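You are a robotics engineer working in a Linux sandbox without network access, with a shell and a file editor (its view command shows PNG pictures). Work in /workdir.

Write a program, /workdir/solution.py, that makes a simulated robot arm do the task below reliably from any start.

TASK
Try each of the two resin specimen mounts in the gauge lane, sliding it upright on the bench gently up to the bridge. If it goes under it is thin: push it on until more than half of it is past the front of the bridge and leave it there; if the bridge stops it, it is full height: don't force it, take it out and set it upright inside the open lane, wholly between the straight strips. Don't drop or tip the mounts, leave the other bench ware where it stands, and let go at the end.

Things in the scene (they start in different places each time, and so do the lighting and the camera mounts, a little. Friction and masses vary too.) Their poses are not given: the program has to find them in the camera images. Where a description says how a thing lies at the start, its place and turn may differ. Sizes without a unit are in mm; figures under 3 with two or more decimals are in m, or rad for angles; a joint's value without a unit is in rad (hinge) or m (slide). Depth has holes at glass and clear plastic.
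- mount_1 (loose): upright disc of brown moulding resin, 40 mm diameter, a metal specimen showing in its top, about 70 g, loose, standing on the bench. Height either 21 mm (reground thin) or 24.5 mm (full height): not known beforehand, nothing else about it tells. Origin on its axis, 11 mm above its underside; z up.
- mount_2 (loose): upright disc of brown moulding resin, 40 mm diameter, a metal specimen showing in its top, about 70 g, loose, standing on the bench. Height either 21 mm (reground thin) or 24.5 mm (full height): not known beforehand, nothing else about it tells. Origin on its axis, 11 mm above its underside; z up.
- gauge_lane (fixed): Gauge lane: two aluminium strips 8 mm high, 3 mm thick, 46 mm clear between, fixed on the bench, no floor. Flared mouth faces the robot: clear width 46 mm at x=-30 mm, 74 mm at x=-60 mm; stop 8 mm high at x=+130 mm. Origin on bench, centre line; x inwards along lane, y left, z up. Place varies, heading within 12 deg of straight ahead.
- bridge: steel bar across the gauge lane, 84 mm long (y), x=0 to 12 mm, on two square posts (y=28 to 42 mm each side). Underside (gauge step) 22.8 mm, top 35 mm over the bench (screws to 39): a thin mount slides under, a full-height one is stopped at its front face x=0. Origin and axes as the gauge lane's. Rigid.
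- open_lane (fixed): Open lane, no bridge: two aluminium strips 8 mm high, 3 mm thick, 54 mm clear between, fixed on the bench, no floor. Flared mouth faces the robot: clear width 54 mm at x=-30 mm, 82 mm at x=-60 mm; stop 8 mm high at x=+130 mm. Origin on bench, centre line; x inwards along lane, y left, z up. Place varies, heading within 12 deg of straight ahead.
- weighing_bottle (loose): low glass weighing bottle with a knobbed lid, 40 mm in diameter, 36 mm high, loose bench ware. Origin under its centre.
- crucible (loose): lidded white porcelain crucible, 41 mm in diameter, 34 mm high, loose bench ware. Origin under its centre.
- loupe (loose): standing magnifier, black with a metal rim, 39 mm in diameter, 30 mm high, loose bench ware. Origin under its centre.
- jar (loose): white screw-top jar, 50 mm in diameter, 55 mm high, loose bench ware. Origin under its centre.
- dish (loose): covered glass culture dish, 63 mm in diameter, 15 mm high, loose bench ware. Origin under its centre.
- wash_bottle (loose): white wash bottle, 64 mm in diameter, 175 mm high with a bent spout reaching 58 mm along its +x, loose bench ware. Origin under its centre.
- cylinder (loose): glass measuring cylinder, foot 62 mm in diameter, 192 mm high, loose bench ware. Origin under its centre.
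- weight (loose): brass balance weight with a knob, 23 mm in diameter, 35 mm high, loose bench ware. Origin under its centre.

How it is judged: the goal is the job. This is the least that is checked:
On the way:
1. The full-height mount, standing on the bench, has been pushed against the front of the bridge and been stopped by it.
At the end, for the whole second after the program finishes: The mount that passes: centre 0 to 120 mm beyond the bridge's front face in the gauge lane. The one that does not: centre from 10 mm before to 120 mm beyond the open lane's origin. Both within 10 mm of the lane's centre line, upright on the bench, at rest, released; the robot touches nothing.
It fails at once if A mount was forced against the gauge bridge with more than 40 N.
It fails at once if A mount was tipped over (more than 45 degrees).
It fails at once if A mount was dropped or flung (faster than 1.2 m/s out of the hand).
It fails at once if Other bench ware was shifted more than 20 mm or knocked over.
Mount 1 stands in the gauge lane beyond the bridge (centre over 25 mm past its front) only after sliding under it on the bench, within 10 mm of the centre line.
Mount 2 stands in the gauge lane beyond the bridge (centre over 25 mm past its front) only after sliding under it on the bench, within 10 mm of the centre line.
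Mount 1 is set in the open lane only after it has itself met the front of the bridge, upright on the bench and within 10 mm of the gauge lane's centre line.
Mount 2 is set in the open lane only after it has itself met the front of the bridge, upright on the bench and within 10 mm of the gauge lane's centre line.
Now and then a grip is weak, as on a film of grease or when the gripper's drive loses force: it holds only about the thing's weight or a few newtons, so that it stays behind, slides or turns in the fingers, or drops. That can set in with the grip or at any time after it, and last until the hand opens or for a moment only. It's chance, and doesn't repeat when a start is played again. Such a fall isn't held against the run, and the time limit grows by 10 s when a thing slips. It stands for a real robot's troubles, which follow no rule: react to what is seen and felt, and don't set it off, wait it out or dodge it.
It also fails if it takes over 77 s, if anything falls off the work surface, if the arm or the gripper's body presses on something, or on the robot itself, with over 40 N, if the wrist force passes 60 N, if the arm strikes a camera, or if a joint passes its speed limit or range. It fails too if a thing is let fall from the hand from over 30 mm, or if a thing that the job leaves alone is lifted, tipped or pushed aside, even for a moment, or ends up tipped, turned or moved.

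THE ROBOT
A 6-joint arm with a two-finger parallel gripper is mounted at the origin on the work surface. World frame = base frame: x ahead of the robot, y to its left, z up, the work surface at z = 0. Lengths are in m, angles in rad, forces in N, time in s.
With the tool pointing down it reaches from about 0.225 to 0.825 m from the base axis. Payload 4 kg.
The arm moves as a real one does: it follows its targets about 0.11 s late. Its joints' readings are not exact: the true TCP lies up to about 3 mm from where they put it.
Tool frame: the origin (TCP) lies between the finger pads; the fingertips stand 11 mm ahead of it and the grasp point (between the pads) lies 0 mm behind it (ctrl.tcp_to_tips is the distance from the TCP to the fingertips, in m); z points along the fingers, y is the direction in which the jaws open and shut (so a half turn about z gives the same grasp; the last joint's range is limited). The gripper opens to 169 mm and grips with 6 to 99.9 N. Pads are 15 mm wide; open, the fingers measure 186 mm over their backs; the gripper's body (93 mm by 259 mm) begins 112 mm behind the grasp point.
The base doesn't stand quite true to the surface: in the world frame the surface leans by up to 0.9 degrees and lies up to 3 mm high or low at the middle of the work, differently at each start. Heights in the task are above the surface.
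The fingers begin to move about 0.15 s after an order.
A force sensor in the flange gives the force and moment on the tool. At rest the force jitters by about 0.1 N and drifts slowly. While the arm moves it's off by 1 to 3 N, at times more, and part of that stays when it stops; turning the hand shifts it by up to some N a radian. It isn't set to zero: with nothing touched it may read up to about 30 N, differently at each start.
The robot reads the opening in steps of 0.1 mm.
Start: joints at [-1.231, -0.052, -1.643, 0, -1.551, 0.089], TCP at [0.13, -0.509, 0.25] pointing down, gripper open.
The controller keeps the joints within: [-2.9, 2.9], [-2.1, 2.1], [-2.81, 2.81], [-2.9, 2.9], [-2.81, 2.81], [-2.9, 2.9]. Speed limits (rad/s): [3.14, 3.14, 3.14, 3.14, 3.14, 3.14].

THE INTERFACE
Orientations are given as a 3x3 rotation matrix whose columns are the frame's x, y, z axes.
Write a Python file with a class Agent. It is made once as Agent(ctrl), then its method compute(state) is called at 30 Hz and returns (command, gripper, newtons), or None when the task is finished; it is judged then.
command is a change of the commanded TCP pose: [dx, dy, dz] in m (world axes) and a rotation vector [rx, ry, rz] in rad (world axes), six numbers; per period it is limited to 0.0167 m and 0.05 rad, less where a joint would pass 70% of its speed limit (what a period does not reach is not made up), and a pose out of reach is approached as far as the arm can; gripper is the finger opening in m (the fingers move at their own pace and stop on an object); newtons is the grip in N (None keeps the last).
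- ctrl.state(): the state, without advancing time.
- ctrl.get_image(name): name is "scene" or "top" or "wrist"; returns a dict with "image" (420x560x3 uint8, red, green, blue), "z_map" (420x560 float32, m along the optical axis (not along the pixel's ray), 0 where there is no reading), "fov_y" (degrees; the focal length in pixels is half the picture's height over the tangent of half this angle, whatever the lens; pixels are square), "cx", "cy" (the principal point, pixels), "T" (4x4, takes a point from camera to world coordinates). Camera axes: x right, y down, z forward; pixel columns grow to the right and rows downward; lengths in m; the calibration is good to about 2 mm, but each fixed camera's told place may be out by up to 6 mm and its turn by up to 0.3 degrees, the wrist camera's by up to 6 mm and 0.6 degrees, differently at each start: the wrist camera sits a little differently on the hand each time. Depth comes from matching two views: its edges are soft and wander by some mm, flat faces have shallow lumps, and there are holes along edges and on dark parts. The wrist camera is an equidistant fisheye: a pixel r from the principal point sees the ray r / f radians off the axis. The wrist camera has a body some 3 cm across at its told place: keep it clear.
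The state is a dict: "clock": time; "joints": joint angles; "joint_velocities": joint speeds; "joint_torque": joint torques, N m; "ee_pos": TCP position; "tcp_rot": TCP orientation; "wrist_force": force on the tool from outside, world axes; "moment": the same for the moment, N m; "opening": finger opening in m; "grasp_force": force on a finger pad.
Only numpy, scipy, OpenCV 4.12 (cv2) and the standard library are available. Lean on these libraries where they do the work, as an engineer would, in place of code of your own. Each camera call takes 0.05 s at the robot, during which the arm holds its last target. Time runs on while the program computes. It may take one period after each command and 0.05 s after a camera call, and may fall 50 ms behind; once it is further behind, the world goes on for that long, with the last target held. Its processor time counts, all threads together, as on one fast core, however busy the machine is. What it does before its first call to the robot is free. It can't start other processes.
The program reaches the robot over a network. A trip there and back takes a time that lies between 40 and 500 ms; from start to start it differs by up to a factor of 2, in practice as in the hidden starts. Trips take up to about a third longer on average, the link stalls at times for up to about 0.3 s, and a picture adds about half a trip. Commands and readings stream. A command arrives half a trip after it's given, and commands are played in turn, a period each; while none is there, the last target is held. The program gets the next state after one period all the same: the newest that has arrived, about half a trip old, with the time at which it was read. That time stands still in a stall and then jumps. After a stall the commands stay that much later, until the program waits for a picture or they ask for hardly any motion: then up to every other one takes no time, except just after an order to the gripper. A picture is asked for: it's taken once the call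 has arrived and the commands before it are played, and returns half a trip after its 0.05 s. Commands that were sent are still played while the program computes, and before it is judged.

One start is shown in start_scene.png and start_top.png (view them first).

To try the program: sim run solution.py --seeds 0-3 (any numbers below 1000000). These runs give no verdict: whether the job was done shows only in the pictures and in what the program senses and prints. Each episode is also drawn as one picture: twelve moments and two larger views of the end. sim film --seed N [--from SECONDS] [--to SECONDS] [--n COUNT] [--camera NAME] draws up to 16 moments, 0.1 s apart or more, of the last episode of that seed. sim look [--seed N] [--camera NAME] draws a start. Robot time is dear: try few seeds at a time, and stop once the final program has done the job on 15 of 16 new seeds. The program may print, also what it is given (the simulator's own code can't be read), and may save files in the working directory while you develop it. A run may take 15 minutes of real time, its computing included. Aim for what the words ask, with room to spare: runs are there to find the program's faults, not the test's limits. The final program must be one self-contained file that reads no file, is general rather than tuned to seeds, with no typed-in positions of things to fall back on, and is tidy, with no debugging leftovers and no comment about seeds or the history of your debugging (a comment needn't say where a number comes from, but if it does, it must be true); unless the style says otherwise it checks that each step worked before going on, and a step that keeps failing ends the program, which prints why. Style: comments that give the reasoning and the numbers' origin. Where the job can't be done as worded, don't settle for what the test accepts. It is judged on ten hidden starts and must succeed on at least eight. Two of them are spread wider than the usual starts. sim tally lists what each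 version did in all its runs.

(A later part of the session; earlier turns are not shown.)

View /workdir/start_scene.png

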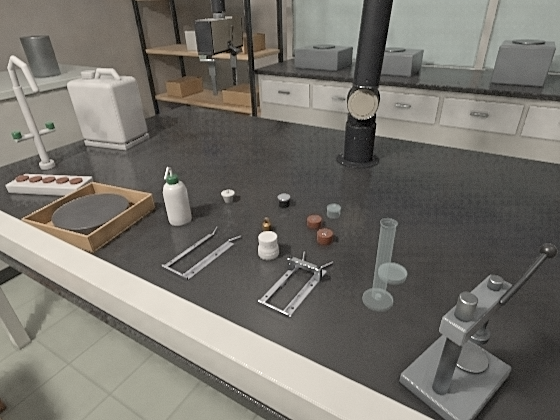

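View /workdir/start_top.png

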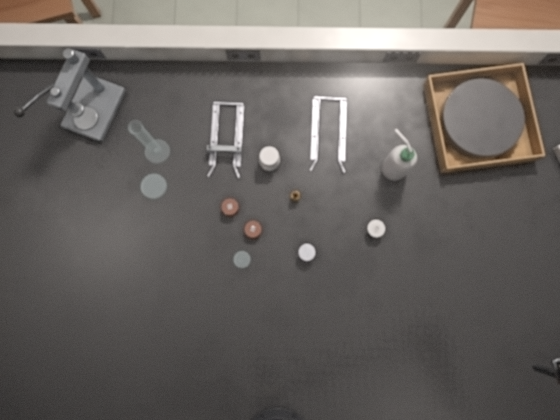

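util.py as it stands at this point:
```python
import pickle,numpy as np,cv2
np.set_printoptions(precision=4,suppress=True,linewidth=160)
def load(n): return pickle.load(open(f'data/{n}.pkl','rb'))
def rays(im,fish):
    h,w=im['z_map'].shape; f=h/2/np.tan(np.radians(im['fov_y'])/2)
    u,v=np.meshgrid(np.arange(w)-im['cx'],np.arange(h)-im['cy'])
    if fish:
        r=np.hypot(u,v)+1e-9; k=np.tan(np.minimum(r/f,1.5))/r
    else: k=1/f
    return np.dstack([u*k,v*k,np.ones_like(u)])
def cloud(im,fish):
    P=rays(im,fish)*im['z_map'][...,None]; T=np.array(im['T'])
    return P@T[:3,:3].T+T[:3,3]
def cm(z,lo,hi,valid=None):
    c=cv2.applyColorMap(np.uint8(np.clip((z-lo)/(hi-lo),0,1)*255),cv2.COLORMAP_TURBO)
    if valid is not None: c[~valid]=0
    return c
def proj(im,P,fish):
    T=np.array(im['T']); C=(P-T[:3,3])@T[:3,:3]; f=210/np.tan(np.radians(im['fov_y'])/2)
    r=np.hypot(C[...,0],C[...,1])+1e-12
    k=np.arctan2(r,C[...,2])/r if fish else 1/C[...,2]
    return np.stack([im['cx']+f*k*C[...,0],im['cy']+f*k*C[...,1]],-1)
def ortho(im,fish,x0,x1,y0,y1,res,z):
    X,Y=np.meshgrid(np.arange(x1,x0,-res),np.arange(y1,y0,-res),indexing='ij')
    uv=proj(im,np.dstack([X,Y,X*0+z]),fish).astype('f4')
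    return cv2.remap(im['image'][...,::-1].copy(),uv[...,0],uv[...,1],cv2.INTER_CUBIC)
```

```bash
cd /workdir; cat > solution.py <<'E'
"""Sort two specimen mounts with the bridge gauge.

1. The top camera gives the rough layout and a height map of what must be left alone.
2. The wrist camera, corrected against the robot's own fingers and by one touch on
   the bench, measures the lanes and the mounts to about a millimetre.
3. Each mount is set in the mouth of the gauge lane and let go, so that it stands on
   the bench by itself. The shut fingers then slide it to the bridge. It goes under
   and is pushed on, or the force rises and it is carried to the open lane.

The gripper's body is wide and passes lower than the wash bottle and the cylinder, so
every hand pose and every route is chosen for clearance.

Units are m, rad, N, s. A pose is [x, y, z, yaw, tilt]: yaw is the heading of the tool's
x axis (the camera's side), tilt leans the hand away from that side about the jaw axis.
The pads stay vertical under such a tilt, so it doesn't disturb the grip on a disc.
"""
from collections import deque
from functools import lru_cache
from itertools import product

import cv2
import numpy as np
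from scipy.spatial.transform import Rotation

RATE = 30.0
UP = np.array([0, 0, 1.0, 0, 0])

# Sizes from the task description.
RADIUS = 0.020
THIN, FULL = 0.021, 0.0245
STRIP_HEIGHT = 0.008
GAUGE_HALF, OPEN_HALF = 0.023, 0.027
TIPS = 0.011                        # fingertips ahead of the TCP
PAD_HALF = 0.0075
FINGER = 0.0085                     # thickness: (186 - 169) / 2 mm
BRIDGE_LOW = np.array([-0.001, -0.042, 0.0])    # box round the bar, posts and screws
BRIDGE_HIGH = np.array([0.013, 0.042, 0.039])

TIP_HEIGHT = STRIP_HEIGHT + 0.003   # clears the strips, leaves 10 mm of a thin mount to grip
HOVER = 0.025                       # lifts the tips over a mount, or a mount over the strips
JAWS_WIDE = 0.050                   # 5 mm to spare on each side of a mount
JAWS_SHUT = 0.004                   # for pushing: the pads just apart
GRIP = 25.0                         # ample for 0.7 N of weight
FREE_SPEED, CARRY_SPEED, NEAR_SPEED = 0.45, 0.28, 0.12     # peak speeds
TRIES = 4

# Where a mount may be set, as x along the lane, best first. At -41 mm the flared
# mouth leaves 5 mm round it; in the open lane each spot is well within the straight part.
GAUGE_SPOTS = (-0.041, -0.037)
OPEN_SPOTS = (0.030, 0.015, 0.055, 0.080)


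class Failure(Exception):
    """The job can't go on."""


class Setback(Exception):
    """A step went wrong in a way that another try can mend."""


# ------------------------------------------------------------------ geometry

def rotations(poses):
    """Tool orientation for one pose or an array of them."""
    poses = np.asarray(poses)
    cy, sy = np.cos(poses[..., 3]), np.sin(poses[..., 3])
    ct, st = np.cos(poses[..., 4]), np.sin(poses[..., 4])
    entries = [cy * ct, sy, cy * st, sy * ct, -cy, sy * st, st, 0 * st, -ct]
    return np.stack(entries, -1).reshape(poses.shape[:-1] + (3, 3))


def grid(*axes):
    return np.stack(np.meshgrid(*axes, indexing="ij"), -1).reshape(-1, len(axes))


def span(low, high, step):
    return np.linspace(low, high, int(np.ceil((high - low) / step)) + 1)


def distance(points, xy):
    return np.hypot(points[..., 0] - xy[0], points[..., 1] - xy[1])


def level(plane, points):
    """z of the plane (slope x, slope y, offset) under the points."""
    return plane[0] * points[..., 0] + plane[1] * points[..., 1] + plane[2]


def fit_plane(points, bands):
    """Plane through most of the points, refitted to those within ever tighter bands."""
    plane = np.array([0, 0, np.median(points[:, 2])])
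    for band in bands:
        near = points[np.abs(points[:, 2] - level(plane, points)) < band].astype(float)
        if len(near) < 30:
            return None
        plane = np.linalg.lstsq(np.c_[near[:, :2], np.ones(len(near))], near[:, 2], rcond=None)[0]
    return plane


class Lane:
    def __init__(self, xy, heading, half, plane):
        self.xy, self.heading, self.half, self.plane = np.array(xy), heading, half, plane
        self.ahead = np.array([np.cos(heading), np.sin(heading)])
        self.left = np.array([-np.sin(heading), np.cos(heading)])

    def point(self, x, y=0.0):
        """The world point on the bench at lane coordinates x, y."""
        xy = self.xy + x * self.ahead + y * self.left
        return np.append(xy, level(self.plane, xy))

    def local(self, points):
        offset = points[..., :2] - self.xy
        return offset @ self.ahead, offset @ self.left


class Mount:
    def __init__(self, name, xy):
        self.name, self.xy = name, xy
        self.top = None             # world z of its top face, when last seen
        self.lean = 0.0
        self.height = None          # as measured where it first stood; used only to set it down
        self.lost = False


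# ---------------------------------------------------------------- perception

@lru_cache
def camera_rays(shape, focal, cx, cy, fisheye):
    """Each pixel's ray in camera axes, scaled to unit depth."""
    u, v = np.meshgrid(np.arange(shape[1]) - cx, np.arange(shape[0]) - cy)
    r = np.hypot(u, v) + 1e-9
    scale = np.tan(np.minimum(r / focal, 1.5)) / r if fisheye else 1 / focal
    return np.dstack([u * scale, v * scale, np.ones(shape)]).astype(np.float32)


class View:
    """One colour and depth picture as world points; shift corrects the camera's told place."""

    def __init__(self, shot, fisheye, shift=0.0):
        depth, pose = shot["z_map"], np.asarray(shot["T"])
        self.rgb, self.valid, self.fisheye = shot["image"], depth > 0, fisheye
        self.focal = depth.shape[0] / 2 / np.tan(np.radians(shot["fov_y"]) / 2)
        self.centre = np.array([shot["cx"], shot["cy"]])
        self.axes, self.origin = pose[:3, :3], pose[:3, 3] + shift
        rays = camera_rays(depth.shape, self.focal, shot["cx"], shot["cy"], fisheye)
        self.rays = cv2.transform(rays, self.axes)
        self.points = self.rays * depth[..., None] + self.origin.astype(np.float32)

    def sample(self, values, points):
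        """Per-pixel values at the pixels that see a 2D array of world points."""
        seen = (points - self.origin) @ self.axes
        r = np.hypot(seen[..., 0], seen[..., 1]) + 1e-12
        scale = np.arctan2(r, seen[..., 2]) / r if self.fisheye else 1 / seen[..., 2]
        pixels = self.centre + self.focal * scale[..., None] * seen[..., :2]
        return cv2.remap(values.astype(np.float32), pixels.astype(np.float32), None, cv2.INTER_LINEAR)

    def overhead(self, values, corner, size, cell, plane, height=0.0):
        """Per-pixel values as a map [x, y] at a height over the plane, starting at corner."""
        xs, ys = (corner[i] + cell * np.arange(round(size[i] / cell)) for i in (0, 1))
        xy = grid(xs, ys).reshape(len(xs), len(ys), 2)
        return self.sample(values, np.dstack([xy, level(plane, xy) + height]))

    def at_height(self, mask, plane, height):
        """Where the masked pixels' rays pass a height over the plane; needs no depth."""
        rays = self.rays[mask]
        fall = rays[:, 2] - rays[:, :2] @ plane[:2]
        reach = (level(plane, self.origin) + height - self.origin[2]) / fall
        return (self.origin + rays * reach[:, None])[:, :2]

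    def heights(self, plane):
        return np.where(self.valid, self.points[..., 2] - level(plane, self.points), 0).astype(np.float32)

    def bench(self, xy, reach):
        """The bench's plane round a place. It lies within some mm of z = 0."""
        points = self.points[::3, ::3][self.valid[::3, ::3]]
        points = points[(distance(points, xy) < reach) & (np.abs(points[:, 2]) < 0.025)]
        bands = (0.008, 0.003, 0.0015, 0.0015) if self.fisheye else (0.012, 0.006, 0.004)
        plane = fit_plane(points, bands) if len(points) else None
        if plane is None:
            raise Failure("the bench isn't seen")
        return plane

    def brown(self):
        """Resin is red-brown; brass and wood have far more green over their blue."""
        r, g, b = cv2.split(cv2.blur(self.rgb, (3, 3)).astype(np.float32))
        return (r - g > 0.13 * r + 5) & (r - g > 1.1 * (g - b))


def finger_offset(view, state):
    """Where the wrist camera sees the wide-open fingers less where they are: tool x, y.

    It sees each finger's inner face and the side face towards itself. What error remains
    is the camera's turn, at most 0.6 degrees, which is 1 mm at 100 mm from the fingers.
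    """
    points = (view.points[view.valid] - state["ee_pos"]) @ state["tcp_rot"]
    points = points[(np.abs(points[:, 0]) < 0.02) & (np.abs(points[:, 2] + 0.02) < 0.02)]
    offsets = []
    for side in (-1, 1):
        x, out = points[:, 0], side * points[:, 1] - state["opening"] / 2
        near = np.abs(out - 0.003) < 0.013
        if near.sum() < 60:
            raise Failure("the wrist camera doesn't see the fingers")
        x, out = x[near], out[near]
        edge, face = np.percentile(x, 90), np.percentile(out, 20)
        face = np.median(out[(x < edge - 0.002) & (np.abs(out - face) < 0.002)])
        edge = np.median(x[(out > face + 0.0015) & (np.abs(x - edge) < 0.0015)])
        offsets.append([edge - PAD_HALF, side * face])
    return np.mean(offsets, axis=0)


def match_lane(maps, corner, cell, half, headings, flange):
    """Correlate overhead maps with a drawing of a lane at several headings.

    Returns the best score and heading for each place of the lane's origin, and the
    world xy of that array's first cell. The strips stand on 12 mm flanges (seen in the
    pictures), which are drawn with the weight `flange`.
    """
    turn = np.abs(np.sin(headings)).max()
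    low = np.array([-0.066, -half - 0.022]) - turn * np.array([0.045, 0.135])
    high = np.array([0.140, half + 0.022]) + turn * np.array([0.045, 0.135])
    xs, ys = (np.arange(low[i], high[i], cell) for i in (0, 1))
    xy = grid(xs, ys).reshape(len(xs), len(ys), 2)

    def within(values, start, end):
        return np.clip(np.minimum(values - start, end - values) / cell + 0.5, 0, 1)

    scores = []
    for heading in headings:
        x, y = Lane((0, 0), heading, half, None).local(xy)
        out = np.abs(y) - half
        flare = np.maximum(-0.030 - x, 0) * 14 / 30
        drawing = np.maximum.reduce([
            within(x, -0.060, 0.130) * within(out - flare, 0, 0.003),
            within(x, 0.130, 0.134) * within(out, -1, 0.015),
            within(x, -0.030, 0.130) * within(out, 0, 0.015) * flange]).astype(np.float32)
        scores.append(np.mean([cv2.matchTemplate(m, drawing, cv2.TM_CCOEFF_NORMED) for m in maps], 0))
    return np.max(scores, 0), np.asarray(headings)[np.argmax(scores, 0)], corner - low


def peak(scores):
    return np.array(np.unravel_index(np.argmax(scores), scores.shape))


def rough_lanes(top, plane):
    """The gauge lane and the open lane in the top picture, by brightness and by height."""
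    corner, size, cell = np.array([0.30, -0.48]), (0.60, 0.96), 0.003      # the arm's reach
    grey = np.log(cv2.cvtColor(top.rgb, cv2.COLOR_RGB2GRAY) + np.float32(10))
    heights = top.heights(plane)
    maps = []
    for values, limit in ((grey, 0.5), (heights, 0.004)):
        values = top.overhead(values, corner, size, cell, plane, 0.003)
        # Keep what is narrow, which drops glare and the round bench ware.
        narrow = cv2.morphologyEx(values, cv2.MORPH_TOPHAT, np.ones((9, 9), np.uint8))
        maps.append(np.minimum(narrow / limit, 1))
    scores, headings, first = match_lane(maps, corner, cell, (GAUGE_HALF + OPEN_HALF) / 2,
                                         np.radians(np.arange(-20, 21, 2.5)), 1.0)
    found = []
    for _ in range(2):
        i, j = peak(scores)
        if scores[i, j] < 0.2:
            raise Failure("two lanes aren't seen")
        lane = Lane(first + cell * np.array([i, j]), headings[i, j], OPEN_HALF, plane)
        bar = np.array([[lane.point(x, y) + [0, 0, 0.035] for y in (-0.015, 0, 0.015)]
                        for x in (0.0, 0.006, 0.012)])
        found.append((top.sample(heights, bar).mean(1).max(), lane))
        scores[max(i - 50, 0):i + 50, max(j - 28, 0):j + 28] = -1
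    (_, open_lane), (bridge_height, gauge) = sorted(found, key=lambda entry: entry[0])
    if bridge_height < 0.015:
        raise Failure("neither lane has a bridge")
    gauge.half = GAUGE_HALF
    return gauge, open_lane


def exact_lane(view, rough):
    """A lane from the ridges its strips make in the wrist camera's depth."""
    plane = view.bench(rough.point(0.02), 0.14)
    heights = view.heights(plane)
    ware = cv2.dilate((heights > 0.012).astype(np.uint8), np.ones((7, 7), np.uint8))
    ridges = np.where(ware, 0, heights)
    corner, cell = rough.xy - [0.11, 0.13], 0.001
    ridges = view.overhead(ridges, corner, (0.29, 0.26), cell, plane, STRIP_HEIGHT - 0.002)
    scores, headings, first = match_lane([ridges], corner, cell, rough.half,
                                         rough.heading + np.radians(np.arange(-3, 3.1, 0.5)), 0.25)
    i, j = peak(scores)
    if scores[i, j] < 0.45:
        return None
    # The centroid of the peak's cap lies between the cells.
    cap = cv2.moments(np.maximum(scores - 0.93 * scores[i, j], 0))
    index = np.array([cap["m01"], cap["m10"]]) / cap["m00"]
    return Lane(first + cell * index, headings[i, j], rough.half, plane)


def rough_mounts(top, plane):
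    """Places of the brown discs of a mount's size that stand on the bench within reach."""
    heights = top.heights(plane)
    brown = cv2.morphologyEx(top.brown().astype(np.uint8), cv2.MORPH_CLOSE, np.ones((5, 5), np.uint8))
    found = []
    for contour in cv2.findContours(brown, cv2.RETR_EXTERNAL, cv2.CHAIN_APPROX_SIMPLE)[0]:
        if not 80 < cv2.contourArea(contour) < 800:
            continue
        blob = cv2.fillConvexPoly(np.zeros_like(brown), cv2.convexHull(contour), 1) > 0
        places = top.at_height(blob, plane, 0.018)
        xy = places.mean(0)
        radii = 2 * np.sqrt(np.linalg.eigvalsh(np.cov(places.T)))       # of a uniform disc
        misfit = np.abs(radii - RADIUS).max()
        around = (cv2.dilate(blob.astype(np.uint8), np.ones((11, 11), np.uint8)) > 0) & ~blob
        on_bench = 0.012 < np.median(heights[blob]) < 0.032 and np.median(heights[around]) < 0.009
        if misfit < 0.007 and on_bench and 0.22 < np.hypot(*xy) < 0.82:
            found.append((misfit, xy))
    if len(found) < 2:
        raise Failure(f"{len(found)} of the two mounts seen")
    return [xy for _, xy in sorted(found, key=lambda entry: entry[0])[:2]]


def exact_mount(view, guess, reach, others):
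    """Centre, z and lean of the top face of the mount near guess, or None."""
    brown = view.brown() & view.valid
    points = view.points[brown]
    keep = distance(points, guess) < reach + RADIUS
    for xy in others:
        keep &= distance(points, xy) > RADIUS + 0.003
    if keep.sum() < 150:
        return None
    middle = np.median(points[keep], axis=0)[:2]
    face = fit_plane(points[keep & (distance(points, middle) < 0.03)], (0.005, 0.003, 0.0015, 0.001))
    if face is None:
        return None
    # Resin in the face's plane speaks for the disc, anything lower against it; what
    # hides it (bridge, fingers) or shows no depth counts neither way.
    above = view.heights(face)
    evidence = (brown & (np.abs(above) < 0.002)) * 1.0 - (above < -0.002)
    cell, corner = 0.0005, middle - 0.04
    evidence = view.overhead(evidence, corner, (0.08, 0.08), cell, face)
    n = round(RADIUS / cell)
    disc = cv2.circle(np.zeros((2 * n + 1, 2 * n + 1), np.float32), (n, n), n, 1.0, -1)
    scores = cv2.matchTemplate(evidence, disc, cv2.TM_CCORR) / disc.sum()
    if scores.max() < 0.2:
        return None
    xy = corner + cell * (np.argwhere(scores > scores.max() - 0.004).mean(0) + n)
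    return xy, level(face, xy), np.arctan(np.hypot(*face[:2]))


def column(xy, radius, height):
    """A round upright thing as (x, y, height) samples."""
    disc = grid(*[span(-radius, radius, 0.002)] * 2)
    disc = disc[np.hypot(*disc.T) <= radius]
    return np.c_[disc + xy, np.full(len(disc), height)]


def glassware(top, plane):
    """Glass shows as solid holes in the depth: the tall cylinder and two low pieces."""
    holes = cv2.morphologyEx((~top.valid).astype(np.uint8), cv2.MORPH_OPEN, np.ones((5, 5), np.uint8))
    # The cylinder stands where both its foot and its whole axis look into holes.
    corner, size, cell = np.array([0.2, -0.6]), (0.7, 1.2), 0.003
    foot = cv2.circle(np.zeros((21, 21), np.float32), (10, 10), 10, 1.0, -1)
    score = cv2.filter2D(top.overhead(holes, corner, size, cell, plane, 0.003), -1, foot / foot.sum())
    soft = cv2.blur(holes.astype(np.float32), (7, 7))
    score += np.mean([top.overhead(soft, corner, size, cell, plane, z) for z in (0.1, 0.14, 0.18)], 0)
    # Low glass is 15 or 36 mm high; take it all as the higher.
    low = top.at_height(holes > 0, plane, 0.018)
    samples = [np.c_[low, np.full(len(low), 0.036)]]
    if score.max() > 1.4:
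        samples.append(column(corner + cell * peak(score), 0.019, 0.194))
    return samples


def wash_bottle(top, plane, heights):
    """The wash bottle, whose thin spout the depth mostly misses, placed by its green cap.

    Profile from the wrist camera's depth: 32 mm radius up to the shoulder at about
    110 mm, cap of 17 mm radius up to 140 mm, spout between 160 and 175 mm.
    """
    r, g, b = cv2.split(top.rgb.astype(np.float32))
    cap = (g > 1.15 * r + 5) & (g > b) & (heights > 0.10) & (heights < 0.18)
    if cap.sum() < 20:
        return []
    axis = np.median(top.at_height(cap, plane, 0.134), axis=0)
    angles, reaches = np.radians(np.arange(0, 360, 3)), span(0.02, 0.055, 0.003)
    arms = axis + reaches[:, None] * np.c_[np.cos(angles), np.sin(angles)][:, None]
    seen = np.dstack([arms, level(plane, arms) + np.interp(reaches, [0.018, 0.058], [0.172, 0.158])])
    # Along the spout the depth is missing or high; beside the bottle it's the bench's.
    spout = top.sample(~top.valid | (heights > 0.125), seen).mean(1)
    direction = angles[np.argmax(spout)]
    tube = [axis + s * np.array([np.cos(direction), np.sin(direction)]) for s in span(0, 0.055, 0.005)]
    return ([column(axis, 0.033, 0.110), column(axis, 0.025, 0.120), column(axis, 0.018, 0.141)]
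            + [column(xy, 0.007, 0.176) for xy in tube])


# ------------------------------------------------------------------ planning

@lru_cache
def finger_points(opening):
    """Outline of both fingers; they thicken towards the root and widen 60 mm up."""
    points = []
    for z in np.r_[span(-0.06, TIPS, 0.005), span(-0.11, -0.06, 0.012)]:
        half = PAD_HALF if z > -0.058 else 0.0125
        back = opening / 2 + np.interp(z, [-0.11, -0.06, -0.01], [0.015, 0.012, FINGER])
        points.append(grid([-half, 0, half], [-back, -opening / 2, opening / 2, back], [z]))
    return np.vstack(points)


# The body as the fixed cameras' depth shows it in the tool frame. Only its lower
# faces matter, since obstacles are taken as solid down to the bench.
ACROSS = span(-0.131, 0.131, 0.011)
BODY = np.vstack([
    grid(span(-0.032, 0.032, 0.011), ACROSS, [-0.130]),                         # housing
    grid([-0.032, 0.032], ACROSS, [-0.16, -0.19, -0.22]),                       # its sides
    grid(span(-0.030, 0.030, 0.012), span(-0.072, 0.072, 0.012), [-0.112]),     # carriages
    grid([-0.063, -0.048], [-0.015, 0, 0.015], [-0.112, -0.15]),                # connector
    grid([0.055, 0.073, 0.091], [0.006, 0.024, 0.042], [-0.196])])              # camera
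# The 93 by 259 mm outline that the description gives is kept clear too, where it can be.
OUTLINE = np.vstack([grid(span(-0.063, 0.032, 0.012), ACROSS, [-0.112]),
                     grid([-0.063], ACROSS, [-0.15, -0.19])])
RING = RADIUS * np.array([[np.cos(a), np.sin(a), 0] for a in np.radians(np.arange(0, 360, 15))] + [[0, 0, 0]])


class Planner:
    """Knows what stands where, and rates hand poses and routes by their clearance."""

    CORNER, SHAPE, CELL, LAYER = np.array([0.10, -0.66]), (290, 440), 0.003, 0.005
    FAR = 0.025                     # clearances beyond this are all as good

    def __init__(self, top, hand_xy):
        self.plane = top.bench((0.52, 0.0), 0.33)
        self.gauge, self.open = rough_lanes(top, self.plane)
        places = sorted(rough_mounts(top, self.plane), key=lambda xy: distance(self.gauge.point(-0.06), xy))
        # The one nearer the mouth goes first, as it could be in the other's way.
        self.mounts = [Mount(name, xy) for name, xy in zip(("first mount", "second mount"), places)]
        self.corner = self.CORNER.copy()
        self.build_field(self.bench_ware(top, hand_xy))

    def bench_ware(self, top, hand_xy):
        """(x, y, height) samples of all but the hand, the mounts and the bridge."""
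        heights = top.heights(self.plane)
        raised = cv2.morphologyEx((heights > 0.013).astype(np.uint8), cv2.MORPH_OPEN, np.ones((2, 2), np.uint8)) > 0
        seen = np.c_[top.points[raised][:, :2], heights[raised]]
        x, y = self.gauge.local(seen)
        known = (np.abs(x - 0.006) < 0.018) & (np.abs(y) < 0.050) & (seen[:, 2] < 0.045)
        known |= distance(seen, hand_xy) < 0.2
        for mount in self.mounts:
            known |= (distance(seen, mount.xy) < RADIUS + 0.008) & (seen[:, 2] < 0.032)
        # Soft depth edges round off the tops of small things.
        seen[:, 2] += 0.004
        return np.vstack([seen[~known]] + glassware(top, self.plane) + wash_bottle(top, self.plane, heights))

    def build_field(self, samples):
        """Distance to the nearest obstacle on a grid [height, x, y]."""
        cells = np.rint((samples[:, :2] - self.corner) / self.CELL).astype(int)
        inside = ((cells >= 0) & (cells < self.SHAPE)).all(1)
        tops = np.zeros(self.SHAPE, np.float32)
        np.maximum.at(tops, tuple(cells[inside].T), samples[inside, 2])
        tops = cv2.morphologyEx(tops, cv2.MORPH_CLOSE, np.ones((3, 3), np.uint8))
        flat = np.array([cv2.distanceTransform((tops <= max(z - self.LAYER / 2, 0)).astype(np.uint8), cv2.DIST_L2, 3)
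                         for z in np.arange(0, 0.28, self.LAYER)])
        flat = np.square(np.minimum(flat, 20) * self.CELL)
        field = flat.copy()
        for k in range(1, round(self.FAR / self.LAYER)):
            np.minimum(field[k:], flat[:-k] + (k * self.LAYER) ** 2, out=field[k:])
        self.field = np.sqrt(field)

    def adopt(self, gauge, open_lane):
        """Take the wrist camera's lanes and move the top camera's layout to agree with them."""
        shift = (gauge.point(0.03) - self.gauge.point(0.03) + open_lane.point(0.03) - self.open.point(0.03)) / 2
        self.gauge, self.open = gauge, open_lane
        self.corner = self.corner + shift[:2]
        self.plane = self.plane + [0, 0, shift[2]]
        for mount in self.mounts:
            mount.xy = mount.xy + shift[:2]

    def ware_gap(self, points):
        """Distance to the bench ware from points given as x, y, height."""
        index = (points - np.append(self.corner, 0)) / [self.CELL, self.CELL, self.LAYER] + 0.5
        index = index.astype(np.int32)
        cells = np.ravel_multi_index((index[..., 2], index[..., 0], index[..., 1]), self.field.shape, mode="clip")
        return self.field.take(cells)

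    def gap(self, points, ignore):
        """Distance to the bench ware, the bridge or a mount other than `ignore`."""
        local = np.stack([*self.gauge.local(points), points[..., 2]], -1)
        gaps = [self.ware_gap(points), np.linalg.norm(local - np.clip(local, BRIDGE_LOW, BRIDGE_HIGH), axis=-1)]
        gaps += [np.hypot(np.maximum(distance(points, mount.xy) - RADIUS, 0), np.maximum(points[..., 2] - FULL, 0))
                 for mount in self.mounts if mount is not ignore]
        return np.min(gaps, 0)

    def cost(self, poses, opening, ignore=None, loaded=False):
        """0 for a pose with ample room, about 1 for a tight one, infinite for a collision."""
        axes = rotations(poses)
        origins = np.c_[poses[:, :2], poses[:, 2] - level(self.plane, poses)][:, None]

        def placed(points):
            return origins + points @ axes.transpose(0, 2, 1)

        low = placed(finger_points(opening))
        if loaded:      # the underside of a carried mount, allowing for 8 mm of slip
            low = np.concatenate([low, origins + RING - [0, 0, TIPS + TIP_HEIGHT + 0.008]], 1)
        fingers = self.gap(low, ignore).min(1)
        body, outline = (self.ware_gap(placed(points)).min(1) for points in (BODY, OUTLINE))
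        cost = (np.maximum(1 - fingers / 0.011, 0) ** 2 * 2 + np.maximum(1 - body / 0.022, 0) ** 2 * 3
                + np.maximum(1 - outline / 0.012, 0) ** 2)
        # The wrist's centre, 0.38 m up the tool axis, must be in reach, and the last
        # joint turns only 2.9 rad either way from that centre's bearing.
        wrist = poses[:, :3] - 0.38 * axes[:, :, 2]
        reach, bearing = np.hypot(wrist[:, 0], wrist[:, 1]), np.arctan2(wrist[:, 1], wrist[:, 0])
        possible = (reach > 0.24) & (reach < 0.80) & (np.abs(poses[:, 3] - bearing) < 2.7)
        return np.where(possible & (fingers > 0.002) & (body > 0.004), cost, np.inf)

    @staticmethod
    def stances(point, yaws, tilts, tip_height=TIP_HEIGHT):
        """Poses with the pads' lowest 10 mm over a bench point, their lowest corner at tip_height."""
        angles = grid(yaws, tilts)
        poses = np.c_[np.tile(point, (len(angles), 1)), angles]
        poses[:, 2] += tip_height + 0.005 * np.cos(poses[:, 4]) + PAD_HALF * np.abs(np.sin(poses[:, 4]))
        poses[:, :3] -= (TIPS - 0.005) * rotations(poses)[:, :, 2]
        return poses

    @staticmethod
    def best(costs, what):
        if not np.isfinite(costs.min()):
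            raise Failure(f"no room for the hand to {what}")
        return np.unravel_index(np.argmin(costs), costs.shape)

    def outlook(self, point, heading):
        """An upright pose that puts the wrist camera roughly over a point."""
        poses = np.array([[point[0] - 0.06 * np.cos(yaw), point[1] - 0.06 * np.sin(yaw), z, yaw, 0]
                          for z, yaw in product((0.09, 0.11, 0.14, 0.2), heading + np.array([0, -0.5, 0.5]))])
        costs = self.cost(poses, JAWS_WIDE) + 2 * poses[:, 2] + 0.3 * np.abs(poses[:, 3] - heading)
        return poses[self.best(costs, "look")]

    def touch(self):
        """A pose with the shut fingertips on the bench inside the open lane, which is always bare."""
        yaws = self.open.heading + np.radians(np.arange(-90, 91, 15))
        poses = np.vstack([self.stances(self.open.point(x), yaws, [0], 0) for x in (0.0, -0.03, 0.04, 0.08)])
        costs = self.cost(poses, JAWS_SHUT) + 0.1 * np.abs(poses[:, 3] - self.open.heading)
        return poses[self.best(costs, "touch the bench")]

    def transfer(self, mount, lane, spots, yaw_now):
        """Poses to grip a mount and to set it down, and the spot where it then stands.

        The tilt is the same in both, which keeps the mount upright; the yaw is free.
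        """
        tilts = np.radians([0, 6, -6, 12, -12, 18, -18, 25, -25])
        pick_yaws = self.gauge.heading + np.radians(np.arange(-180, 181, 6))
        place_yaws = lane.heading + np.radians(np.arange(-180, 181, 15))
        picks = self.stances(np.append(mount.xy, level(self.plane, mount.xy)), pick_yaws, tilts)
        places = np.vstack([self.stances(lane.point(x), place_yaws, tilts) for x in spots])
        pick_cost = self.cost(picks, JAWS_WIDE, mount) + 0.02 * np.abs(picks[:, 3] - yaw_now) + 0.5 * np.abs(picks[:, 4])
        place_cost = (self.cost(places, JAWS_WIDE, mount, loaded=True) + 0.04 * np.abs(places[:, 3] - lane.heading)
                      + 0.03 * np.repeat(np.arange(len(spots)), len(places) // len(spots)))
        costs = pick_cost[:, None] + place_cost + 0.03 * np.abs(picks[:, None, 3] - places[:, 3])
        costs[picks[:, None, 4] != places[:, 4]] = np.inf
        i, j = self.best(costs, f"move the {mount.name}")
        return picks[i], places[j], lane.point(spots[j * len(spots) // len(places)])

    def stroke(self, mount, yaw_now):
        """Poses of the push: behind the mount, where it would meet the bridge, and the end."""
        lane = self.gauge
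        rear = lane.local(mount.xy)[0] - RADIUS
        turns = np.radians([0, -15, 15, -30, 30, -60, 60, -75, 75, -90, 90, -105, 105])
        strokes, costs = [], []
        for pose in self.stances(lane.point(0), lane.heading + turns, np.radians([0, 10, -10, 20, -20])):
            points = pose[:3] + finger_points(JAWS_SHUT) @ rotations(pose).T
            (x, y), z = lane.local(points), points[:, 2] - level(lane.plane, points)
            lead, nose = x[z < THIN].max(), x[z < BRIDGE_HIGH[2] + 0.003].max()
            # The part that touches the mount runs along the centre line and stops
            # with the fingers 6 mm short of the bridge: the centre is then up to 14 mm past.
            aside = y[(z < THIN) & (x > lead - 0.0005)].mean()
            centre_past = RADIUS - 0.006 - (nose - lead)
            if centre_past > 0.007:
                stops = (rear - 0.006 - lead, -2 * RADIUS - lead, -0.006 - nose)
                strokes.append([pose + np.r_[lane.point(s, -aside) - lane.point(0), 0, 0] for s in stops])
                # A flat face pushes straighter than a corner.
                costs.append(0.15 * abs(np.sin(2 * (pose[3] - lane.heading))) + 0.5 * abs(pose[4])
                             + 0.04 * abs(pose[3] - yaw_now))
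        strokes = np.array(strokes)
        costs = costs + self.cost(strokes.reshape(-1, 5), JAWS_SHUT, mount).reshape(-1, 3).max(1)
        return strokes[self.best(costs, f"push the {mount.name}")]

    def drop_risk(self, path, load):
        """Length of a path over which a mount that slipped would land on ware or a lane."""
        ground = path[:, :3] * [1, 1, 0]
        risk = np.clip((0.045 - self.gap(ground, load)) / 0.02, 0, 1)
        for lane in (self.gauge, self.open):
            x, y = lane.local(ground)
            risk += 0.5 * ((x > -0.075) & (x < 0.155) & (np.abs(y) < 0.06) & ((np.abs(y) > 0.008) | (x > 0.1)))
        return risk[1:] @ np.linalg.norm(np.diff(ground, axis=0), axis=1)

    def route(self, start, goal, opening, load=None):
        """The path between the vertical moves at either end: low and short if there's room.

        Obstacles are solid downwards, so rising from a clear pose is always clear.
        """
        way = goal - start
        length = np.hypot(*way[:2])
        t = span(0, 1, 0.012 / (length + 0.13 * abs(way[3]) + 0.012))[:, None]
        bows = [0.0]
        if length > 0.1:
            bows += [side * bow for bow in ((0.04, 0.08, 0.12, 0.17) if load else (0.06,)) for side in (-1, 1)]
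        options = []
        for height, bow in product((TIPS + TIP_HEIGHT + HOVER, 0.065, 0.085, 0.11, 0.14, 0.19, 0.25), bows):
            ends = np.array([start, goal])
            ends[:, 2] = np.maximum(ends[:, 2], level(self.plane, ends) + height)
            path = ends[0] + t * (ends[1] - ends[0])
            if bow:
                path[:, :2] += bow * 4 * t * (1 - t) * np.array([-way[1], way[0]]) / length
            effort = 2 * height + 0.5 * abs(bow) + (3 * height + 4 * self.drop_risk(path, load) if load else 0)
            options.append((effort, path))
        best, least = None, np.inf
        for effort, path in sorted(options, key=lambda option: option[0]):
            if effort >= least:
                break
            total = effort + self.cost(path, opening, load, loaded=load is not None).max()
            if total < least:
                best, least = path, total
        if best is None:
            raise Failure("no clear route for the hand")
        return best


# ------------------------------------------------------------------- the job

class Agent:
    """Steps are generators that yield one command a period."""

    def __init__(self, ctrl):
        self.ctrl = ctrl
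        self.steps = self.job()
        self.state = None
        self.recent = deque(maxlen=4)   # the latest distinct states
        self.pose = None                # commanded, in the terms of the robot's readings
        self.jaws = JAWS_WIDE
        self.holding = None
        self.camera_fix = np.zeros(3)   # added to the wrist camera's told place, tool axes
        self.plan = None

    def compute(self, state):
        self.state = state
        if not self.recent or state["clock"] > self.recent[-1]["clock"]:
            self.recent.append(state)
        try:
            command = next(self.steps)
        except StopIteration:
            return None
        return command, self.jaws, GRIP

    def say(self, text):
        print(f"{self.state['clock']:5.1f} s  {text}")

    # Motion

    def force(self):
        return np.mean([state["wrist_force"] for state in list(self.recent)[-3:]], axis=0)

    def step(self, pose):
        """One period's command. The jaws closing further means that the mount is gone."""
        if self.holding and self.state["opening"] < 2 * RADIUS - 0.006:
            self.lose("it slipped out of the fingers")
        turn = Rotation.from_matrix(rotations(pose) @ rotations(self.pose).T).as_rotvec()
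        command = np.r_[pose[:3] - self.pose[:3], turn]
        self.pose = pose.copy()
        yield command

    def lose(self, why):
        mount, self.holding = self.holding, None
        mount.xy, mount.lost = self.recent[0]["ee_pos"][:2], True
        raise Setback(why)

    def wait(self, seconds):
        for _ in range(round(seconds * RATE)):
            yield from self.step(self.pose)

    def rest(self):
        """Wait until fresh readings show the arm at rest near its target."""
        since = self.state["clock"]
        for _ in range(round(1.5 * RATE)):
            yield from self.step(self.pose)
            old, new = self.recent[0], self.recent[-1]
            if (old["clock"] > since + 0.12 and np.linalg.norm(new["ee_pos"] - old["ee_pos"]) < 0.0004
                    and np.linalg.norm(new["ee_pos"] - self.pose[:3]) < 0.008):
                return

    def settle(self):
        """Come to rest in free space, then count further moves from where the arm really is."""
        yield from self.rest()
        self.pose = self.reading()

    def reading(self):
        axes = self.state["tcp_rot"]
        yaw = np.arctan2(axes[0, 1], -axes[1, 1])
        if self.pose is not None:
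            yaw += 2 * np.pi * np.round((self.pose[3] - yaw) / (2 * np.pi))
        return np.r_[self.state["ee_pos"], yaw, np.arcsin(axes[2, 0])]

    def follow(self, path, speed):
        """Run along a path with a cosine speed profile, at a pace the joints can keep."""
        legs = np.diff(path, axis=0)
        length = np.linalg.norm(legs[:, :3], axis=1).sum()
        swing = np.diff(np.arctan2(path[:, 1], path[:, 0]))
        # The controller cuts commands at 1.5 rad/s of tool turn and 2.2 rad/s at a joint.
        turn = max(np.hypot(legs[:, 3].sum(), legs[:, 4].sum()) / 1.4, np.abs(legs[:, 3] - swing).sum() / 1.8,
                   np.abs(swing).sum() / 1.5, np.abs(legs[:, 4]).sum() / 0.6)
        if length < 0.0003 and turn < 0.003:
            return
        # The second term holds the acceleration to 1.2 m/s^2.
        seconds = max(np.pi / 2 * max(length / speed, turn), np.pi * np.sqrt(length / 2.4), 0.15)
        count = int(np.ceil(seconds * RATE))
        for k in range(1, count + 1):
            at = (1 - np.cos(np.pi * k / count)) / 2 * len(legs)
            i = min(int(at), len(legs) - 1)
            yield from self.step(path[i] + (at - i) * legs[i])

    def line(self, goal, speed=NEAR_SPEED):
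        yield from self.follow(np.array([self.pose, goal]), speed)

    def travel(self, goal, jaws=None):
        """Up, across and down to goal; the jaws change once the fingers are up."""
        speed = CARRY_SPEED if self.holding else FREE_SPEED
        widest = JAWS_WIDE if self.holding else max(self.jaws, jaws)
        path = self.plan.route(self.pose, goal, widest, self.holding)
        yield from self.line(path[0], 0.25)
        if jaws is not None:
            self.jaws = jaws
        yield from self.follow(path, speed)
        if jaws is not None:
            yield from self.await_jaws()
        yield from self.line(goal, 0.2)
        yield from self.settle()

    def await_jaws(self):
        for _ in range(round(2 * RATE)):
            if abs(self.state["opening"] - self.jaws) < 0.002:
                return
            yield from self.step(self.pose)
        raise Setback("the jaws don't reach their opening")

    def feel(self, goal, speed, newtons, zero):
        """Creep to goal; True if something stops the hand with a lasting force first.

        The arm gives about 2.4 N/mm sideways and 5.5 N/mm downwards (measured against the
        bridge and the bench). The target never leads the reading by more than `lead`,
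        which bounds the force near 20 N however late the readings come.
        """
        way = goal - self.pose
        left = np.linalg.norm(way[:3])
        way /= left
        lead = 0.0035 if abs(way[2]) > 0.7 else 0.007
        held = 0
        while True:
            if left <= 0 or held > RATE or (zero - self.force()) @ way[:3] > newtons:
                yield from self.rest()
                if (zero - self.force()) @ way[:3] > 0.75 * newtons or held > RATE:
                    return True
                if left <= 0:
                    return False
            ahead = (self.pose[:3] - self.state["ee_pos"]) @ way[:3]
            advance = min(speed / RATE, left) if ahead < lead else 0.0
            held = 0 if advance else held + 1
            left -= advance
            yield from self.step(self.pose + advance * way)

    # Looking

    def look(self):
        shot = self.ctrl.get_image("wrist")
        return View(shot, True, self.state["tcp_rot"] @ self.camera_fix)

    def spot(self, mount, view, guess, reach=0.02):
        """Update a mount from a wrist picture; False if it isn't seen there."""
        seen = exact_mount(view, guess, reach, [other.xy for other in self.plan.mounts if other is not mount])
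        if seen is not None:
            mount.xy, mount.top, mount.lean = seen
        return seen is not None

    def find(self, mount):
        """Look for a mount that isn't where it was expected, near by and then further off."""
        around = mount.xy
        bearing = np.arctan2(around[1], around[0])
        for offset in ((0, 0), (-0.1, 0), (0, 0.12), (0, -0.12)):
            yield from self.travel(self.plan.outlook(around + offset, bearing), JAWS_WIDE)
            if self.spot(mount, self.look(), around + offset, 0.2):
                mount.lost = False
                if mount.lean > np.radians(40):
                    raise Failure(f"the {mount.name} has tipped over")
                return
        raise Failure(f"the {mount.name} isn't found upright")

    def measure_lane(self, rough):
        for _ in range(2):
            yield from self.travel(self.plan.outlook(rough.point(0.02), rough.heading), JAWS_SHUT)
            lane = exact_lane(self.look(), rough)
            if lane is not None:
                return lane
        raise Failure("a lane isn't recognised from close by")

    def survey(self):
        self.pose = self.reading()
        self.camera_fix[:2] = -finger_offset(self.look(), self.state)
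        self.plan = Planner(View(self.ctrl.get_image("top"), False), self.pose[:2])
        yield from self.await_jaws()
        gauge = yield from self.measure_lane(self.plan.gauge)
        open_lane = yield from self.measure_lane(self.plan.open)
        self.plan.adopt(gauge, open_lane)

        # The fingers don't show the camera's error along the tool (up to 6 mm), and the
        # tips pass only 3 mm over the strips: a touch on the bench gives it.
        touch = self.plan.touch()
        yield from self.travel(touch + 0.010 * UP, JAWS_SHUT)
        if not (yield from self.feel(touch - 0.010 * UP, 0.011, 4.0, self.force())):
            raise Failure("the bench isn't felt where it was seen")
        error = self.state["ee_pos"][2] - touch[2]
        self.camera_fix[2] = -error
        for thing in (gauge, open_lane, self.plan):
            thing.plane = thing.plane + [0, 0, error]
        self.say(f"lanes measured; wrist camera corrected by {np.round(1000 * self.camera_fix, 1)} mm")

    # Handling

    def pick(self, mount, pose):
        """Grip the mount and lift it a little. `pose` is planned for its last known place."""
        planned = mount.xy
        yield from self.travel(pose + HOVER * UP, JAWS_WIDE)
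        view = self.look()
        if not self.spot(mount, view, planned):
            mount.lost = True
            raise Setback("it isn't under the hand")
        if distance(mount.xy, planned) > 0.008:
            raise Setback("it stands too far from where the grip was planned")
        bench = level(view.bench(mount.xy, 0.09), mount.xy)
        if mount.height is None:
            mount.height = np.clip(mount.top - bench, THIN, FULL)
        # After a slip it may lie partly on a strip, so the grip goes by its own underside.
        base = np.append(mount.xy, max(bench, mount.top - mount.height - 0.001))
        pose = self.plan.stances(base, [pose[3]], [pose[4]])[0]
        yield from self.line(np.r_[pose[:2], self.pose[2:]])
        yield from self.line(pose, 0.07)
        yield from self.settle()

        self.jaws = 0.0
        for _ in range(round(1.2 * RATE)):
            yield from self.step(self.pose)
            openings = [state["opening"] for state in self.recent]
            if max(openings) < JAWS_WIDE - 0.004 and np.ptp(openings) < 0.0003:
                break
        self.holding = mount
        yield from self.wait(0.1)

        grip_depth = mount.top - self.pose[2]
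        x, y = self.plan.gauge.local(mount.xy)
        if abs(x + RADIUS) < 0.004 and abs(y) < GAUGE_HALF:     # don't scrape it up the bridge
            yield from self.line(self.pose + np.r_[-0.004 * self.plan.gauge.ahead, 0.002, 0, 0])
        yield from self.line(pose + np.r_[self.pose[:2] - pose[:2], HOVER, 0, 0])
        yield from self.settle()
        self.check_load()
        if mount.top - self.pose[2] < grip_depth - 0.003:
            yield from self.set_down(np.append(mount.xy, bench))
            raise Setback("it slid in the fingers and was put back")

    def check_load(self):
        """See how the mount sits in the fingers."""
        mount = self.holding
        if not self.spot(mount, self.look(), self.pose[:2]) or mount.top < self.pose[2] - TIPS - 0.002:
            self.lose("it isn't in the fingers")

    def set_down(self, point):
        """Lower the held mount, just seen, onto a bench point and let go once it stands."""
        mount = self.holding

        def air_gap():
            return mount.top - mount.height - RADIUS * np.sin(mount.lean) - point[2]

        yield from self.line(self.pose + np.r_[point[:2] - mount.xy, 0, 0, 0])
        landed = self.pose - air_gap() * UP
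        if air_gap() > 0.005:
            yield from self.line(landed + 0.004 * UP, 0.07)
        yield from self.settle()
        if (yield from self.feel(landed - 0.004 * UP, 0.010, 3.5, self.force())):
            # Take the load off, so that the hand doesn't jump down as the jaws open.
            yield from self.line(np.r_[self.pose[:2], self.state["ee_pos"][2], self.pose[3:]])
        self.check_load()
        # Resting on a strip would leave 8 mm. Letting go there is harmless, and the
        # caller then finds it out of place; any higher and it would be a drop.
        if air_gap() > STRIP_HEIGHT + 0.003:
            raise Failure(f"something stops the {mount.name} above the bench")
        self.holding, self.jaws = None, JAWS_WIDE
        yield from self.await_jaws()
        yield from self.settle()
        if not self.spot(mount, self.look(), mount.xy):
            mount.lost = True
            raise Setback("it isn't seen after letting go")

    def stands_in(self, mount, lane, x_range, y_limit):
        """Whether it was last seen flat on the bench in that part of a lane."""
        if mount.height is None:
            return False
        x, y = lane.local(mount.xy)
        flat = mount.lean < np.radians(7) and mount.top - mount.height - level(lane.plane, mount.xy) < 0.004
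        return flat and x_range[0] < x < x_range[1] and abs(y) < y_limit

    def deliver(self, mount, lane, spots, x_range, y_limit):
        """Get a mount to stand in a lane, picking it up again if it slips on the way."""
        for attempt in range(TRIES + 1):
            try:
                if mount.lost:
                    yield from self.find(mount)
                if self.stands_in(mount, lane, x_range, y_limit):
                    return
                if attempt == TRIES:
                    break
                pick, place, point = self.plan.transfer(mount, lane, spots, self.pose[3])
                yield from self.pick(mount, pick)
                yield from self.travel(place + HOVER * UP)
                self.check_load()
                yield from self.set_down(point)
            except Setback as setback:
                self.say(f"{mount.name}: {setback}")
                yield from self.settle()
        raise Failure(f"the {mount.name} couldn't be set in its lane in {TRIES} tries")

    def push(self, mount):
        """Slide the mount at the bridge: "thin", "full", or None if the trial was unclear."""
        lane = self.plan.gauge
        start, meet, end = self.plan.stroke(mount, self.pose[3])
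        forward = np.r_[lane.ahead, 0, 0, 0]
        yield from self.travel(start, JAWS_SHUT)
        yield from self.line(start)
        zero = self.force()
        # Sliding takes under 1 N and the sensor errs by up to 3 N in motion: 6 N is the
        # bridge. The hand is slowest where the mount would meet it.
        stopped = False
        for goal, speed in ((meet - 0.003 * forward, 0.022), (meet + 0.008 * forward, 0.010), (end, 0.022)):
            if not stopped and (goal - self.pose) @ forward > 0.0005:
                stopped = yield from self.feel(goal, speed, 6.0, zero)
        newtons = (zero - self.force())[:2] @ lane.ahead
        if stopped:
            yield from self.wait(0.3)
        reached = (self.reading() - meet) @ forward - RADIUS
        yield from self.line(self.pose + ((self.reading() - self.pose) @ forward - 0.006) * forward, 0.05)
        yield from self.settle()

        # A mount already under the bridge is shoved on by this one.
        for other in self.plan.mounts:
            if other is not mount and self.stands_in(other, lane, (0, reached + 2 * RADIUS), GAUGE_HALF):
                other.xy = lane.point(reached + 2 * RADIUS)[:2]
        if not self.spot(mount, self.look(), lane.point(reached)[:2], 0.008):
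            mount.xy = lane.point(reached)[:2]
            yield from self.find(mount)
        x, y = 1000 * np.array(lane.local(mount.xy))
        self.say(f"{mount.name}: pushed to x = {x:.1f}, y = {y:.1f} mm with {newtons:.1f} N at the end")
        if self.stands_in(mount, lane, (0.004, 0.11), 0.007):
            return "thin"
        if stopped and self.stands_in(mount, lane, (-RADIUS - 0.003, -RADIUS + 0.003), 0.007):
            return "full"
        return None

    def sort(self, mount):
        gauge, open_lane = self.plan.gauge, self.plan.open
        for _ in range(3):
            yield from self.deliver(mount, gauge, GAUGE_SPOTS, (-0.050, 0.005), 0.006)
            verdict = yield from self.push(mount)
            if verdict == "thin":
                self.say(f"{mount.name} is thin and stays under the bridge")
                return
            if verdict == "full":
                yield from self.deliver(mount, open_lane, OPEN_SPOTS, (0.0, 0.11), 0.007)
                x, y = 1000 * np.array(open_lane.local(mount.xy))
                self.say(f"{mount.name} is full height and stands in the open lane at x = {x:.1f}, y = {y:.1f} mm")
                return
        raise Failure(f"the {mount.name} neither goes under the bridge nor is stopped by it")

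    def job(self):
        try:
            yield from self.survey()
            for mount in self.plan.mounts:
                yield from self.sort(mount)
            self.say("done")
        except (Failure, Setback) as failure:
            self.say(f"giving up: {failure}")
            if self.holding:        # better held than dropped
                return
        yield from self.line(self.pose + 0.07 * UP, 0.2)
        yield from self.rest()
E
cat > t1.py <<'E'
from util import *
import solution as S,time,sys
cv2.setNumThreads(1)
o=[]
for i in range(24):
    d=load(f's{i}');t=time.process_time()
    off=S.finger_offset(S.View(d['wrist'],True),d['state'])
    top=S.View(d['top'],False);p=S.Planner(top,d['state']['ee_pos'][:2]);t=time.process_time()-t
    print(i,off*1000,'t%.2f'%t,p.gauge.xy,round(np.degrees(p.gauge.heading),1),p.open.xy,[m.xy for m in p.mounts])
    a=ortho(d['top'],0,.25,.88,-.5,.5,.0022,.005)
    px=lambda q:(int((.5-q[1])/.0022),int((.88-q[0])/.0022))
    for L,c in((p.gauge,(0,0,255)),(p.open,(0,255,0))):
        cv2.line(a,px(L.point(0)),px(L.point(.13)),c);cv2.line(a,px(L.point(0,-.04)),px(L.point(0,.04)),c)
    for m in p.mounts: cv2.circle(a,px(m.xy),9,(0,255,255))
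    for k,c in((3,(255,128,0)),(30,(255,0,255))):
        for q in cv2.findContours(np.uint8(p.field[k]==0),cv2.RETR_LIST,cv2.CHAIN_APPROX_NONE)[0]:
            cv2.polylines(a,[np.array([px(p.corner+.003*r[0][::-1]) for r in q])],True,c)
    o.append(a)
cv2.imwrite('m.png',np.vstack([np.hstack(o[i:i+4]) for i in range(0,24,4)]))
E
OMP_NUM_THREADS=1 python3 t1.py
```

View /workdir/m.png

```text
0 [-4.2521  1.5151] t1.37 [0.6304 0.2282] -12.5 [0.6364 0.0032] [array([0.3837, 0.3103]), array([ 0.4507, -0.0363])]
1 [-3.8185 -4.1371] t0.74 [ 0.5554 -0.0958] 10.0 [0.5644 0.2042] [array([0.5101, 0.0795]), array([ 0.3684, -0.3082])]
2 [-5.6366  1.0484] t0.51 [0.6364 0.2312] -10.0 [ 0.6484 -0.0058] [array([ 0.4895, -0.0031]), array([ 0.5203, -0.1966])]
3 [-1.2873  0.0988] t0.34 [ 0.6544 -0.1138] 2.5 [0.6544 0.1382] [array([ 0.446 , -0.1316]), array([0.5375, 0.1512])]
4 [-0.2534 -0.1363] t0.38 [0.5434 0.2012] -10.0 [ 0.5344 -0.0718] [array([0.4023, 0.1953]), array([0.4413, 0.0248])]
5 [2.9975 1.5872] t0.31 [ 0.6544 -0.1708] -5.0 [0.6784 0.1232] [array([ 0.5026, -0.3029]), array([0.4926, 0.2252])]
6 [-2.1824  1.6734] t0.28 [0.6694 0.1442] -2.5 [ 0.6874 -0.1048] [array([0.4778, 0.1029]), array([ 0.4184, -0.1417])]
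7 [-2.3616 -1.4088] t0.29 [ 0.6634 -0.0688] -5.0 [0.6724 0.2012] [array([ 0.5594, -0.2158]), array([0.4439, 0.165 ])]
8 [-3.3697 -1.8376] t0.33 [0.5884 0.1082] 7.5 [ 0.6034 -0.1948] [array([ 0.4323, -0.0897]), array([ 0.4718, -0.205 ])]
Traceback (most recent call last):
  File "/workdir/t1.py", line 8, in <module>
    top=S.View(d['top'],False);p=S.Planner(top,d['state']['ee_pos'][:2]);t=time.process_time()-t
                                 ~~~~~~~~~^^^^^^^^^^^^^^^^^^^^^^^^^^^^^^
  File "/workdir/solution.py", line 426, in __init__
    places = sorted(rough_mounts(top, self.plane), key=lambda xy: distance(self.gauge.point(-0.06), xy))
                    ~~~~~~~~~~~~^^^^^^^^^^^^^^^^^
  File "/workdir/solution.py", line 311, in rough_mounts
    raise Failure(f"{len(found)} of the two mounts seen")
solution.Failure: 1 of the two mounts seen
```

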